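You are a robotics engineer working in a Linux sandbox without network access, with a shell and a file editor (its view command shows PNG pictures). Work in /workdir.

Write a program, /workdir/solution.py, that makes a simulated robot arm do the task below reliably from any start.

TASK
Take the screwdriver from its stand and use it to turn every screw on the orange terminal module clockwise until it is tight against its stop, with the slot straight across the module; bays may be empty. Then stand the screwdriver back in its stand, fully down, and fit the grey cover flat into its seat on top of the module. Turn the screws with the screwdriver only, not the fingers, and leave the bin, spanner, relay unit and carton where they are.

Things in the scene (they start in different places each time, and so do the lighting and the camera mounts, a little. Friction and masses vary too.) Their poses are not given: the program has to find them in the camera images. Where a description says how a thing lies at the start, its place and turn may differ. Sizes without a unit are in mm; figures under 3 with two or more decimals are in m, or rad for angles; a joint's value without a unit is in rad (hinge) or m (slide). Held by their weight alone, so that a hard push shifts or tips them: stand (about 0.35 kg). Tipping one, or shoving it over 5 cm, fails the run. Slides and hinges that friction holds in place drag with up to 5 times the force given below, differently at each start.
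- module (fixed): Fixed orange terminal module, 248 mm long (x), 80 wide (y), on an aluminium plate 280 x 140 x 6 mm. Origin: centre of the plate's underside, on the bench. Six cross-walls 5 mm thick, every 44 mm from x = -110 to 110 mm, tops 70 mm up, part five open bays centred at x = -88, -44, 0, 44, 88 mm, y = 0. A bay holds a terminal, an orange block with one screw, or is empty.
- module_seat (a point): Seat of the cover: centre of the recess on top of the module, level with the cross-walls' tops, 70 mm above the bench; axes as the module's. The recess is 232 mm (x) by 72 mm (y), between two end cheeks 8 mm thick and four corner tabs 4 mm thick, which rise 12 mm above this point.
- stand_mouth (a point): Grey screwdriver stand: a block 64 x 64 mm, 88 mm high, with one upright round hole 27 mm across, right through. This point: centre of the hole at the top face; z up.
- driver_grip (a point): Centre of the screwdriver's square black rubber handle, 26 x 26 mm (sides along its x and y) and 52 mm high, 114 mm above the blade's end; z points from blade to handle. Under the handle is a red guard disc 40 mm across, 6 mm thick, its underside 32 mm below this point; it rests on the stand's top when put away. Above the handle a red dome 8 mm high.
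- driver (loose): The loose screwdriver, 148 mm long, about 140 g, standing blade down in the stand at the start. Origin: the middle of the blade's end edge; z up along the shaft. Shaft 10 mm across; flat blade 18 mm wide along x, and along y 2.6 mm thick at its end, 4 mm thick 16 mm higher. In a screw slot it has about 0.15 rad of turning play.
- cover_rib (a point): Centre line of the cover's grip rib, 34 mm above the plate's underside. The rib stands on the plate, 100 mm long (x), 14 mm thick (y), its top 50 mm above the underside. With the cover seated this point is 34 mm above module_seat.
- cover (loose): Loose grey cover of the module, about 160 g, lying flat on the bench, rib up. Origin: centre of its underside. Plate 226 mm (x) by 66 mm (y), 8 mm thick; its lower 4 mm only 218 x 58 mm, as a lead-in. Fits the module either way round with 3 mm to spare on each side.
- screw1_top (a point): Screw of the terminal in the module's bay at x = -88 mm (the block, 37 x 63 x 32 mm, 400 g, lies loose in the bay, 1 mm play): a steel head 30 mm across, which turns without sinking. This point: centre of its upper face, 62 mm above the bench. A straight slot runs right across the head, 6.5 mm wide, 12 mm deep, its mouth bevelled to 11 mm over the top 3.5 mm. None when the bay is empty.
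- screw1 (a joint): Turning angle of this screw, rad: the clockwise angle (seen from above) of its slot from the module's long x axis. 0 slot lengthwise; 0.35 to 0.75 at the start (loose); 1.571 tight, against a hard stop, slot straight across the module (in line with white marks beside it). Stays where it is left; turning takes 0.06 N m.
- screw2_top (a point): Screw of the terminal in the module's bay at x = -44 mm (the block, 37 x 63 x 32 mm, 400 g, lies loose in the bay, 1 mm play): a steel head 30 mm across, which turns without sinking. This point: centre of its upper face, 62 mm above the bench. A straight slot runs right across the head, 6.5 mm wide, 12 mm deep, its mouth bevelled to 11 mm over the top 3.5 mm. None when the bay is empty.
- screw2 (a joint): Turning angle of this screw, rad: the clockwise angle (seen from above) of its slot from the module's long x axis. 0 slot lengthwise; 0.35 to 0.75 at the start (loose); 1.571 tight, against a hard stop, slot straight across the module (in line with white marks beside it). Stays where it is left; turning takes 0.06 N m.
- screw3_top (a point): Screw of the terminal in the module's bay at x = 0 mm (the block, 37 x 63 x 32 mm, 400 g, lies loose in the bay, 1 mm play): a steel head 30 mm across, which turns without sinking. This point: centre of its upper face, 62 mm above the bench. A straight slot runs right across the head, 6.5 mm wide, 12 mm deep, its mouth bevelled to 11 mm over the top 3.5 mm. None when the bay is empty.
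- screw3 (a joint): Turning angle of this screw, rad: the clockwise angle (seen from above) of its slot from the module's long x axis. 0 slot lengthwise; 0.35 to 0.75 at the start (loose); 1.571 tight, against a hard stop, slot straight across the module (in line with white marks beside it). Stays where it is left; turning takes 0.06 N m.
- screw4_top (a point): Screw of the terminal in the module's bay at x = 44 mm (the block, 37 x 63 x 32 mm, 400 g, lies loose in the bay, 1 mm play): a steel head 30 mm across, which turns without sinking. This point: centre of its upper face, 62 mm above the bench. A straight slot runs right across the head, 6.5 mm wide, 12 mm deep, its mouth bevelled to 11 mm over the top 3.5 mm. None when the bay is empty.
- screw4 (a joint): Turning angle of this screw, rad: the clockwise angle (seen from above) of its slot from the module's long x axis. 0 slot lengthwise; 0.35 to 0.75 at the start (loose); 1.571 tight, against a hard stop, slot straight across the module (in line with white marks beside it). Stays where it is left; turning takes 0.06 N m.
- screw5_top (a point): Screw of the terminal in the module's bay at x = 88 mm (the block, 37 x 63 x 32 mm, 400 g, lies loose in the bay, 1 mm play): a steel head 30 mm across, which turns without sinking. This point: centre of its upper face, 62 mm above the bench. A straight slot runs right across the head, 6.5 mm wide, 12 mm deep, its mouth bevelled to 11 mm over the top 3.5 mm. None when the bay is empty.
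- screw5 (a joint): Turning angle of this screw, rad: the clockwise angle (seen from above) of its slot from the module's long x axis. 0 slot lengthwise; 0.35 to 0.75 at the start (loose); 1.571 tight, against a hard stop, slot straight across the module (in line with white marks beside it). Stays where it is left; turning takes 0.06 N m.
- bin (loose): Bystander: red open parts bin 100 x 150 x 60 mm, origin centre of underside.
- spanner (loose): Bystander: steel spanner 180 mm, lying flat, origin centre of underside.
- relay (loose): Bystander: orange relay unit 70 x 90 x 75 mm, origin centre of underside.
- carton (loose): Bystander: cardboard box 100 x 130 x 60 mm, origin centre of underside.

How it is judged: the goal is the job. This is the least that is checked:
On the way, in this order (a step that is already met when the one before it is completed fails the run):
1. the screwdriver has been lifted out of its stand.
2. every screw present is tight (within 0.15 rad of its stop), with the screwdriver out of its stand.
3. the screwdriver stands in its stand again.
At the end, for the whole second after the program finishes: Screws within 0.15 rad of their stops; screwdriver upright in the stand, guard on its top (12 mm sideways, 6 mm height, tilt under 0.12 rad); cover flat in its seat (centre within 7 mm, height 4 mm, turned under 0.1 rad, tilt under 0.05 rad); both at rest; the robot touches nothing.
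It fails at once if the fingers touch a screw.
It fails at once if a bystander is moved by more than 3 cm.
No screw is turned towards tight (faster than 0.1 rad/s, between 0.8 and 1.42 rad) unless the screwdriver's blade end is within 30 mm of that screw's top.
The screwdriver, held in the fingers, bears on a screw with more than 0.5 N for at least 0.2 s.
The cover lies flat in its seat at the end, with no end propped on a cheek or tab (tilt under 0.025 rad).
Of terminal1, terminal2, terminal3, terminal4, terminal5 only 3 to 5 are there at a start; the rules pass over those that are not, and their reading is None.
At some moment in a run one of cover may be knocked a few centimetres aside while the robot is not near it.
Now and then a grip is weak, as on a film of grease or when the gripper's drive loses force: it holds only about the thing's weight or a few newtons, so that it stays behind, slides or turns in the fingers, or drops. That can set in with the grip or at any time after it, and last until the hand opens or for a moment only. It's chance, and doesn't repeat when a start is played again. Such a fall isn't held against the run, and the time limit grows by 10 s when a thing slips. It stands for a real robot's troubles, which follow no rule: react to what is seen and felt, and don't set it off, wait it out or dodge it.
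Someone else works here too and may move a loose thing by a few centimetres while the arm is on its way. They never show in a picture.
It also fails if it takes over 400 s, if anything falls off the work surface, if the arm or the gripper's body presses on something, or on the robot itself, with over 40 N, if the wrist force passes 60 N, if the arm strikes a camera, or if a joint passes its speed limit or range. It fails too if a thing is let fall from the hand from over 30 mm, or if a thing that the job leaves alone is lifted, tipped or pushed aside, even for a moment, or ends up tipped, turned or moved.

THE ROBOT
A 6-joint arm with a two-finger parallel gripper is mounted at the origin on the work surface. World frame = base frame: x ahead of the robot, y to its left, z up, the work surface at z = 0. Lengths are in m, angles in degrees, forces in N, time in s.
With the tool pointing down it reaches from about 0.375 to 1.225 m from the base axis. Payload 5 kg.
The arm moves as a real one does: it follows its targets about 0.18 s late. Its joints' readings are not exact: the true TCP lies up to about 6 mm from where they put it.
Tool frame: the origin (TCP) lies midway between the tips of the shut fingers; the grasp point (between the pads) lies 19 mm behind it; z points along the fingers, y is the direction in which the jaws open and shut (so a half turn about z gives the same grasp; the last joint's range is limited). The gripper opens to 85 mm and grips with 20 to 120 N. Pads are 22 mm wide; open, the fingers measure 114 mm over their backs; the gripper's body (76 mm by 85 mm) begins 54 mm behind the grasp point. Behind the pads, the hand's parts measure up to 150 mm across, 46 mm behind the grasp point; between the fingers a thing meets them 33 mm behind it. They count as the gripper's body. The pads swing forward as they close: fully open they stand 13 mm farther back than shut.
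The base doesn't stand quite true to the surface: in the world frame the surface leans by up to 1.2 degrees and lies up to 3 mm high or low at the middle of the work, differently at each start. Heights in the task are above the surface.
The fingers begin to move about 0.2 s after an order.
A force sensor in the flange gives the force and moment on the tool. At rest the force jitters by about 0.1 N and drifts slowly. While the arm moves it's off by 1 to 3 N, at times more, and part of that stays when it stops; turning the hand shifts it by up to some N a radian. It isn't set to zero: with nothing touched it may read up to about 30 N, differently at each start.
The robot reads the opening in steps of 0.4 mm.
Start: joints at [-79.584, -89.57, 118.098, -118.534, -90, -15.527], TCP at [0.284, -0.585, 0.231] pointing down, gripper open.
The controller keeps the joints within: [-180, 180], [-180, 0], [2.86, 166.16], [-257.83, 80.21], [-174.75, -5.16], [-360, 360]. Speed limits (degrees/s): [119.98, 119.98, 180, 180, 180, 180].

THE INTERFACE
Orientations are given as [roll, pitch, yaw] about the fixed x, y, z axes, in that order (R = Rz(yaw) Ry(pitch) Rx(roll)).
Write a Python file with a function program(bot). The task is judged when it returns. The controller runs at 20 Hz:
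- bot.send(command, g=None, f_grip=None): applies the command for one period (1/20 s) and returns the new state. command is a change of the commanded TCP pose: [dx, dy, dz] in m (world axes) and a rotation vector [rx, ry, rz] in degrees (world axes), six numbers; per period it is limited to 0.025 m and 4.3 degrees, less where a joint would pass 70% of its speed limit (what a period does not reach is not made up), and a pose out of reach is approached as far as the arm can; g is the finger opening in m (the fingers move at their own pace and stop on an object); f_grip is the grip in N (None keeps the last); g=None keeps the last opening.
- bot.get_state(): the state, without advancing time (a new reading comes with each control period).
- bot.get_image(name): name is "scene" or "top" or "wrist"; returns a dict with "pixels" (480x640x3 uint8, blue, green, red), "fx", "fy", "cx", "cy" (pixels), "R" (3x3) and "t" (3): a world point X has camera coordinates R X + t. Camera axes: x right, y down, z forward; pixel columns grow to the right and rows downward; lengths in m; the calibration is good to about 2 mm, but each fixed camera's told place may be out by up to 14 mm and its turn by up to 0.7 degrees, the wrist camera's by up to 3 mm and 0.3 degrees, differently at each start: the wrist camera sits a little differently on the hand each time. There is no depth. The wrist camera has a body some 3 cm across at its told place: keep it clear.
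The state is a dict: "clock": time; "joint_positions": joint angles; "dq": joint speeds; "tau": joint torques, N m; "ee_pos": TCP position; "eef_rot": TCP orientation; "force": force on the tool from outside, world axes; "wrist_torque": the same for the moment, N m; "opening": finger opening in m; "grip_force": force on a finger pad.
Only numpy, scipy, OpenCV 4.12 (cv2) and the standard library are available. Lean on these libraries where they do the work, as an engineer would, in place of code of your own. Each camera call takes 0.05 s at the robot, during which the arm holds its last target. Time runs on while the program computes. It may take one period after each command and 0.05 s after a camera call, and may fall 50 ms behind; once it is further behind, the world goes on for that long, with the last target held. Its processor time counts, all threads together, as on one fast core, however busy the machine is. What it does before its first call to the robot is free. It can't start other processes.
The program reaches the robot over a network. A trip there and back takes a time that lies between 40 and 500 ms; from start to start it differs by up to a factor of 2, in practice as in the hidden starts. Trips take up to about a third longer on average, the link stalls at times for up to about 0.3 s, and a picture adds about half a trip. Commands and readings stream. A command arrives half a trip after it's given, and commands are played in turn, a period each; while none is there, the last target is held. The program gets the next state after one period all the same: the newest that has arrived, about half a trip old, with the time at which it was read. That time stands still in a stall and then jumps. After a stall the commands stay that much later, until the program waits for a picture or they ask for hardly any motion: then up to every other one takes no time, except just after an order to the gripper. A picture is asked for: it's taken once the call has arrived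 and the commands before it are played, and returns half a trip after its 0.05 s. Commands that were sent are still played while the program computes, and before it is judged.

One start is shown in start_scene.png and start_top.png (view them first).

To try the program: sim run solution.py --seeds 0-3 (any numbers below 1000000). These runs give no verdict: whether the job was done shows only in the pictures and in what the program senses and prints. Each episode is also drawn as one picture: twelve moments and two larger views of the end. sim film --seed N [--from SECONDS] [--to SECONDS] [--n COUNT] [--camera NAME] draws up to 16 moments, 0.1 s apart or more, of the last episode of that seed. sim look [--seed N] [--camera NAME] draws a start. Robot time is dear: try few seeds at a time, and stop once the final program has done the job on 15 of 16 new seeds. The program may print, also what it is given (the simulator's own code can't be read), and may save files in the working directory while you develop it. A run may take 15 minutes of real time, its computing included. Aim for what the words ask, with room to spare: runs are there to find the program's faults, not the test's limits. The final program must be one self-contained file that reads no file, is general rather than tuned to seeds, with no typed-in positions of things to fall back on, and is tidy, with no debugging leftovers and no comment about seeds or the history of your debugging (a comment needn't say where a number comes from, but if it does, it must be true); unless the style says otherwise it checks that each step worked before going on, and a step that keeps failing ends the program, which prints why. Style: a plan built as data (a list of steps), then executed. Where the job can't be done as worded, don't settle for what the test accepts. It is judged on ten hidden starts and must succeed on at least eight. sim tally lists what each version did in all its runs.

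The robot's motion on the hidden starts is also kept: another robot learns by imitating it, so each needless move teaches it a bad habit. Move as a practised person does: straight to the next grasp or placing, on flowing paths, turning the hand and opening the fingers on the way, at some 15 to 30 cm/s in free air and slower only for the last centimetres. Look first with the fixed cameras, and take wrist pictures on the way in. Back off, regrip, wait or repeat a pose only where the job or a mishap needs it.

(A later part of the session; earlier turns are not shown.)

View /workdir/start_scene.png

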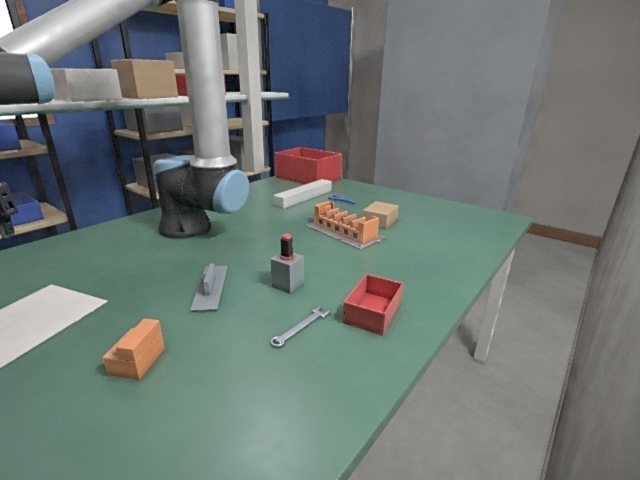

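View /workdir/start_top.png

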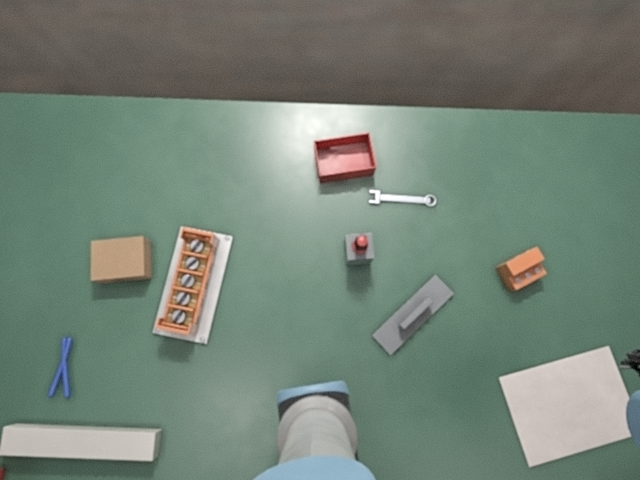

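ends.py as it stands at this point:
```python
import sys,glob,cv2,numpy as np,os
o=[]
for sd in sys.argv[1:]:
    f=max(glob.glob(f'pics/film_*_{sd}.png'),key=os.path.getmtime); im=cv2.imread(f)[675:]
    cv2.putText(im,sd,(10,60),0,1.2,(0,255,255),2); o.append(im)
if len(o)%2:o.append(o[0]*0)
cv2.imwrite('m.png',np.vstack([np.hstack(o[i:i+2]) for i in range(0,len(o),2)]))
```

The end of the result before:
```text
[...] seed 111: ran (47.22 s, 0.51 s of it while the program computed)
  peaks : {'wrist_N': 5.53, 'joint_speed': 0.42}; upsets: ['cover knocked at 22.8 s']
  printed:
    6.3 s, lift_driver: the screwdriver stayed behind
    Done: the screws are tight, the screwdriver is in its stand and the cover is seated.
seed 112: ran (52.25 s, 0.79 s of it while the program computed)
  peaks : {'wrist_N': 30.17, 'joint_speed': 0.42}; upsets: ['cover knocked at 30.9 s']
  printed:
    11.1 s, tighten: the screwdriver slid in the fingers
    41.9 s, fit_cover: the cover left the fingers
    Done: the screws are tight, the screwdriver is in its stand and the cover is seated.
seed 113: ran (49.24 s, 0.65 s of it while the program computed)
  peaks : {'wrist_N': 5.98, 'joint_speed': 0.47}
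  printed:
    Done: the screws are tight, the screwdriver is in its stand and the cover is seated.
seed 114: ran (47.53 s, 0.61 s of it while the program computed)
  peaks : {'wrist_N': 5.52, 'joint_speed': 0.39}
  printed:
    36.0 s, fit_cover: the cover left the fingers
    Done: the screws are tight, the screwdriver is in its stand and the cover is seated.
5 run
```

```bash
cd /workdir && sim run solution.py --seeds 115-119 | sed 's/(forces smoothed.*limit)//' | grep -v drawn; python3 ends.py 110 111 112 113 114 115 116 117 118 119
```

View /workdir/m.png

```text
seed 115: ran (45.9 s, 0.57 s of it while the program computed)
  peaks : {'wrist_N': 3.94, 'joint_speed': 0.4}; upsets: ['cover knocked at 8.5 s']
  printed:
    Done: the screws are tight, the screwdriver is in its stand and the cover is seated.
seed 116: ran (48.95 s, 0.64 s of it while the program computed)
  peaks : {'wrist_N': 4.69, 'joint_speed': 0.44}
  printed:
    Done: the screws are tight, the screwdriver is in its stand and the cover is seated.
seed 117: ran (44.27 s, 0.49 s of it while the program computed)
  peaks : {'wrist_N': 6.35, 'joint_speed': 0.38}; upsets: ['cover was moved 29 mm at 5.0 s']
  printed:
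    Done: the screws are tight, the screwdriver is in its stand and the cover is seated.
seed 118: ran (58.19 s, 0.75 s of it while the program computed)
  peaks : {'wrist_N': 4.72, 'joint_speed': 0.4}; upsets: ['cover was moved 15 mm at 46.4 s']
  printed:
    Done: the screws are tight, the screwdriver is in its stand and the cover is seated.
seed 119: ran (45.26 s, 0.56 s of it while the program computed)
  peaks : {'wrist_N': 5.52, 'joint_speed': 0.47}; upsets: ['cover knocked at 29.0 s', 'cover was moved 27 mm at 33.8 s']
  printed:
    Done: the screws are tight, the screwdriver is in its stand and the cover is seated.
5 run
```

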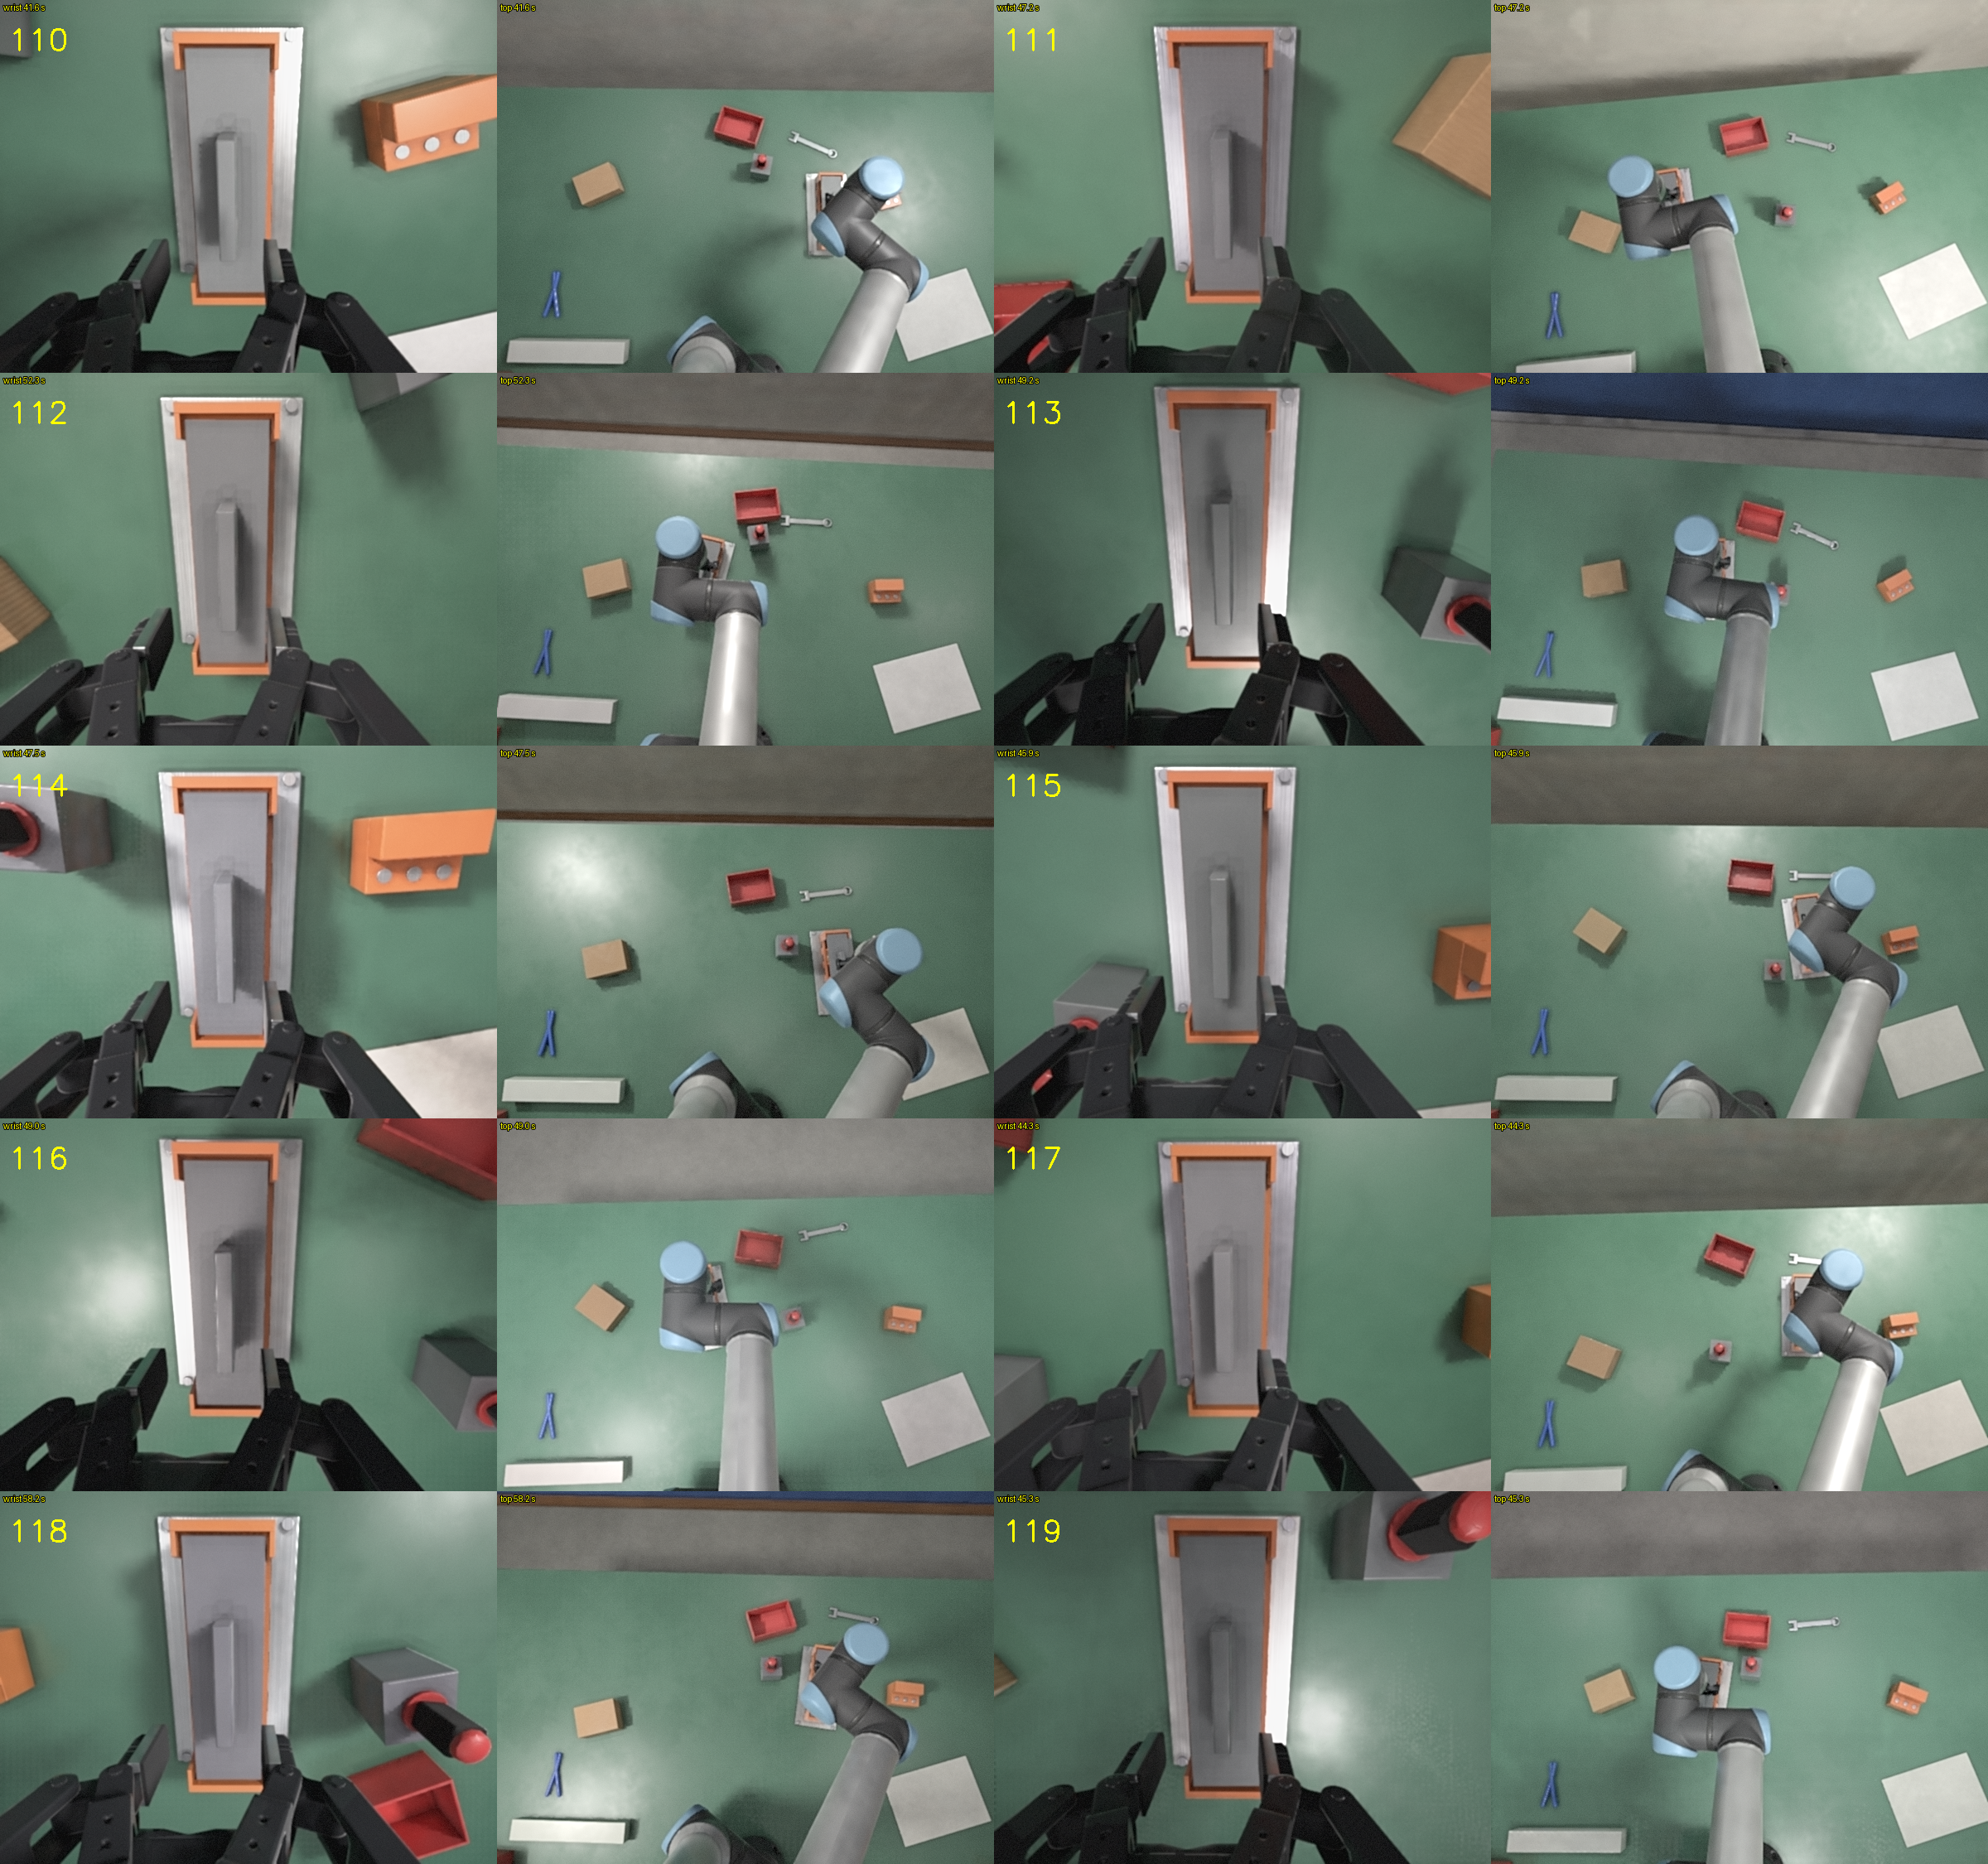

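```bash
cd /workdir && cat > scr.py <<'E'
import subprocess,cv2,numpy as np
ends={104:47.4,105:48.4,106:42.4,107:45.6,108:47.4,109:45.6,110:41.5,111:47.2,112:52.2,113:49.2,114:47.5,115:45.9,116:48.9,117:44.2,118:58.2,119:45.2}
o=[]
for s,e in ends.items():
    e-=4.3*(s in(104,112,114))
    r=subprocess.run(f'sim film --seed {s} --from {e-20:.1f} --to {e-14.4:.1f} --n 8 --camera wrist',shell=True,capture_output=True,text=True).stdout
    im=cv2.imread(r.split()[-1]); im=np.hstack([im[:225],im[225:450]]); cv2.putText(im,str(s),(5,60),0,1,(0,255,255),2); o.append(im[10:175])
cv2.imwrite('m.png',np.vstack(o[:8])); cv2.imwrite('m2.png',np.vstack(o[8:]))
E
python3 scr.py; sim tally | tail -6; grep -n "seed\|random" solution.py; awk 'length>120' solution.py; sed -n '/^PLAN/,$p' solution.py
```

View /workdir/m.png

View /workdir/m2.png

```text
version 14, dev.py: 2 runs, on seeds 12-13; peak wrist force 10 N, highest fall 77 mm, largest shift of a thing to be left alone 0 mm
version 15, solution.py: 4 runs, on seeds 100-103; peak wrist force 62 N, highest fall 0 mm, largest shift of a thing to be left alone 0 mm
version 16, dev.py: 2 runs, on seeds 100-101; peak wrist force 62 N, highest fall 0 mm, largest shift of a thing to be left alone 0 mm
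version 17, dev.py: 3 runs, on seeds 13,100-101; peak wrist force 6 N, highest fall 1 mm, largest shift of a thing to be left alone 0 mm
version 18, solution.py as it stands: 16 runs, on seeds 104-119; peak wrist force 30 N, highest fall 0 mm, largest shift of a thing to be left alone 0 mm
version 19, dev.py: 1 runs, on seeds 109; peak wrist force 7 N, highest fall 0 mm, largest shift of a thing to be left alone 0 mm
PLAN = [
    ("survey",),
    *FETCH,
    ("go_to_module",),
    *[("tighten", x) for x in BAYS],
    ("check_screws",),
    *PUT_BACK,
    ("check_stowed",),
    ("take_cover",),
    ("fit_cover",),
    ("check_cover",),
]


def program(bot):
    job = Job(bot)
    steps, failures = list(PLAN), Counter()
    while steps:
        step = steps.pop(0)
        try:
            getattr(job, step[0])(*step[1:])
        except Mishap as mishap:
            failures[step] += 1
            now = job.arm.state["clock"]
            print(f"{now:.1f} s, {step[0]}: {mishap}")
            if mishap.fatal or failures[step] >= MOST_TRIES or now > TIME_LIMIT:
                print(f"Giving up at {step[0]}, try {failures[step]}: {mishap}.")
                return
            again = mishap.again and step not in mishap.remedy
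            steps[:0] = mishap.remedy + [step] * again
    print("Done: the screws are tight, the screwdriver is in its stand and the cover is seated.")
```

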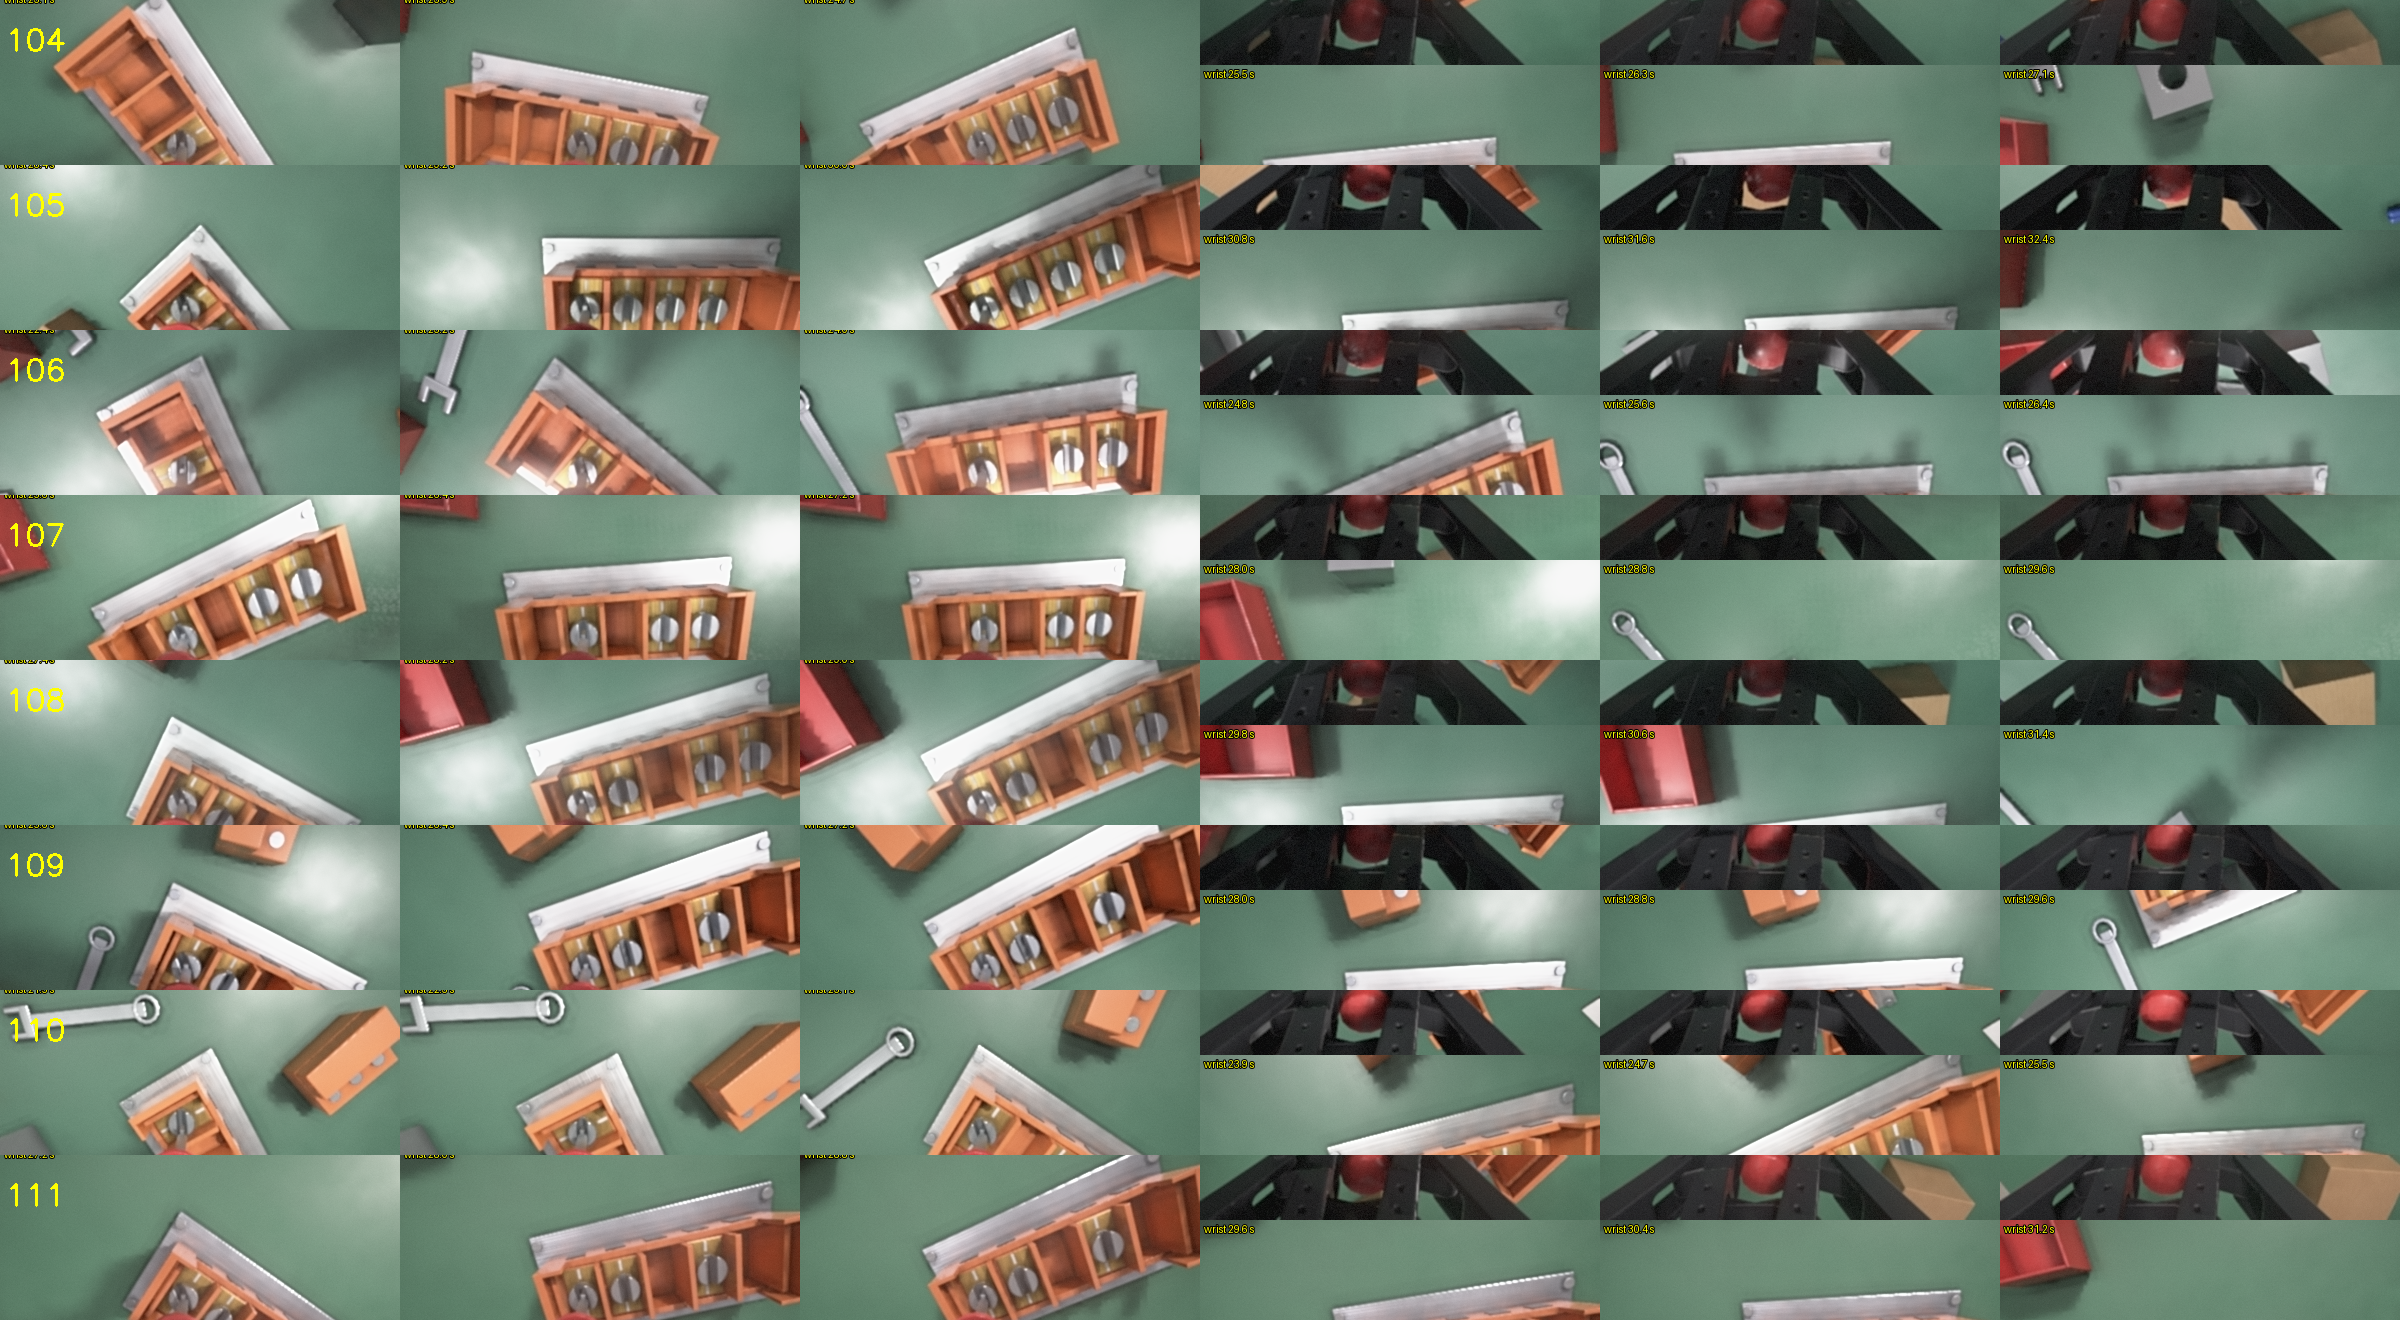

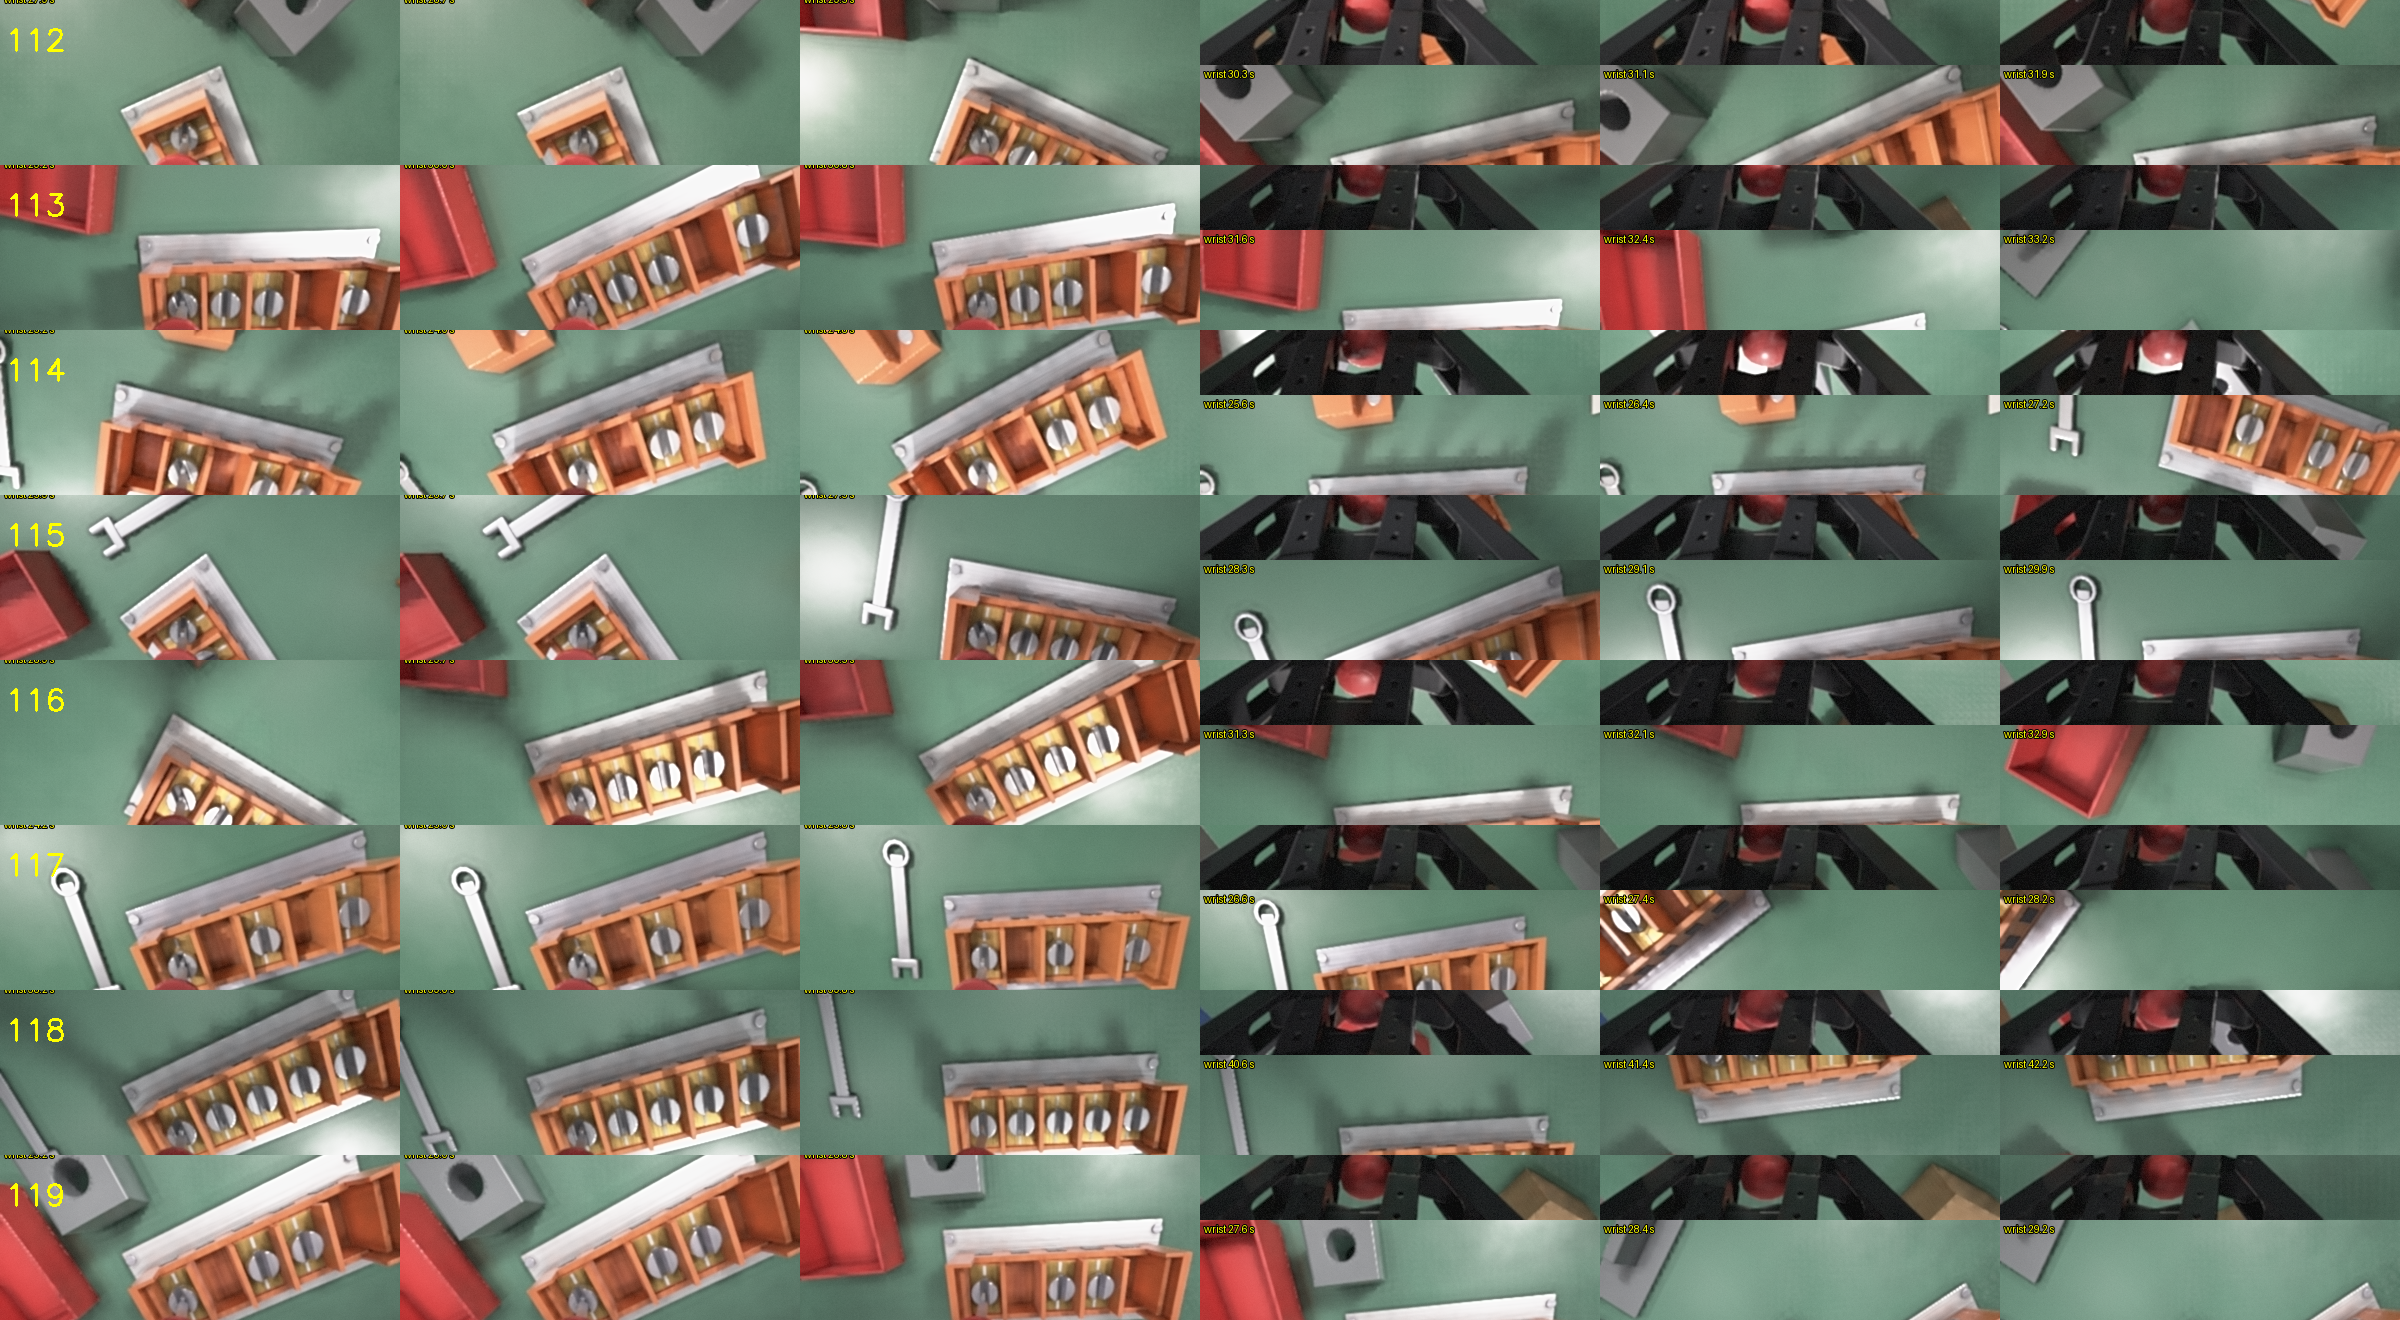

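```bash
cd /workdir && python3 - <<'E'
import subprocess,cv2,numpy as np
o=[]
for s,t in ((110,25.5),(112,32.0),(115,29.8)):
    r=subprocess.run(f'sim film --seed {s} --from {t} --to {t+.3:.1f} --n 2 --camera wrist',shell=True,capture_output=True,text=True).stdout
    o.append(cv2.imread(r.split()[-1]))
cv2.imwrite('m.png',np.vstack(o))
E
cat a_head.py a_sil.py a_job.py | cmp - solution.py && sim tally | grep "as it stands"
```

View /workdir/m.png

```text
version 18, solution.py as it stands: 16 runs, on seeds 104-119; peak wrist force 30 N, highest fall 0 mm, largest shift of a thing to be left alone 0 mm
```

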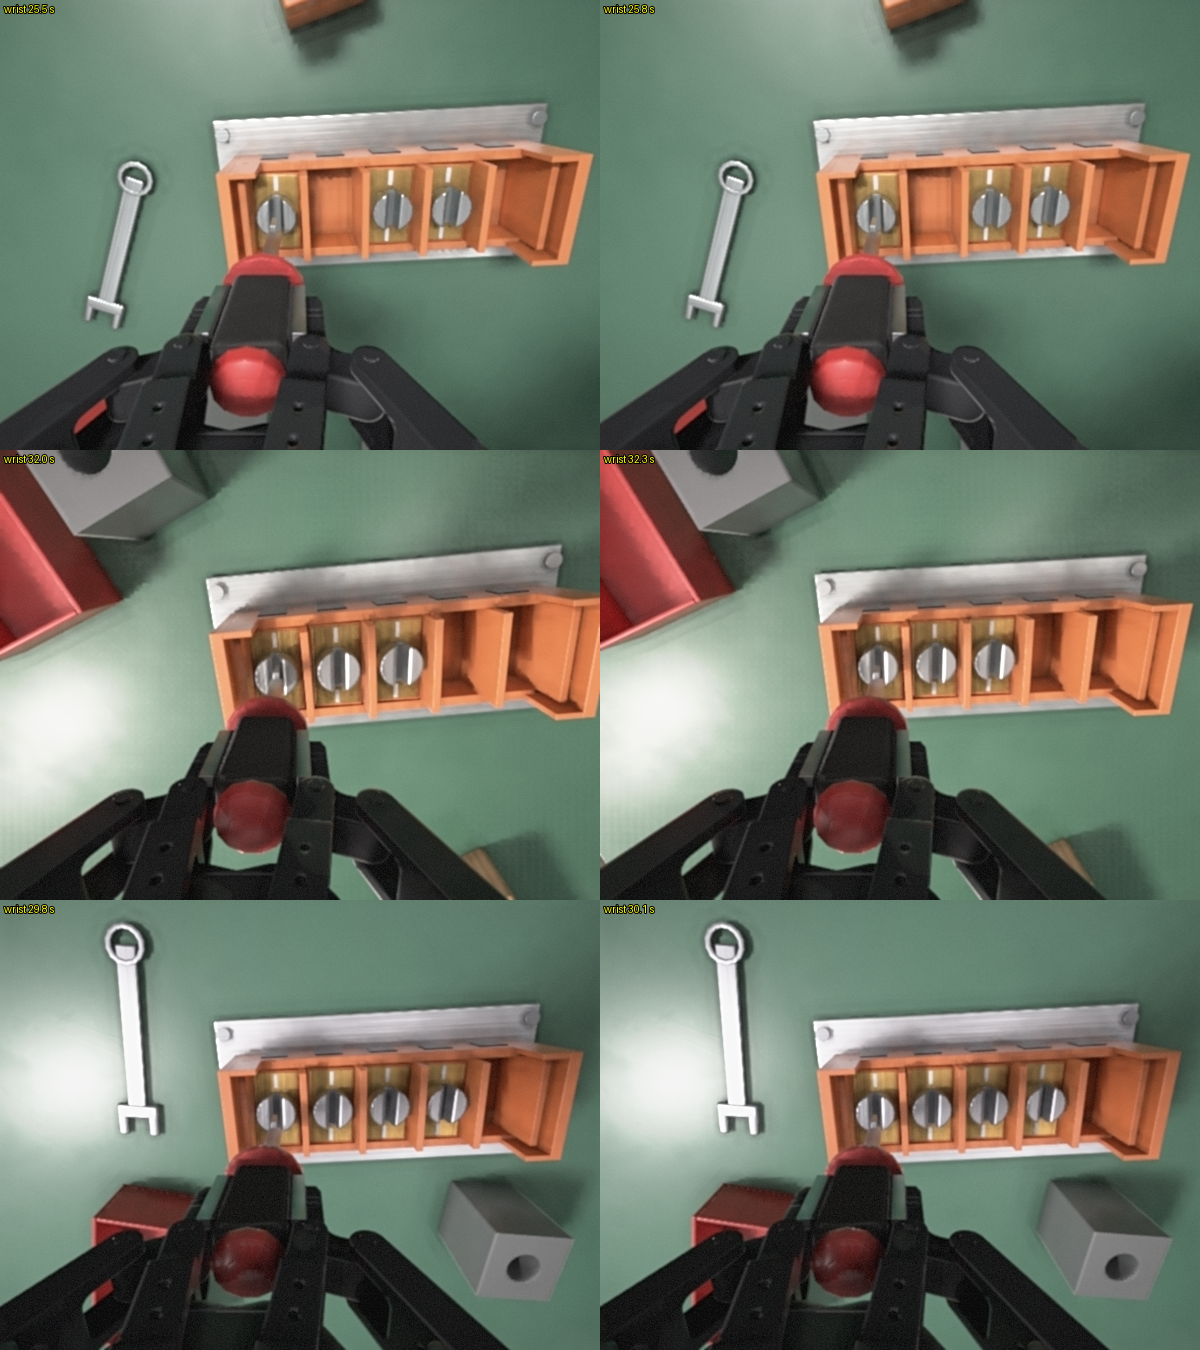

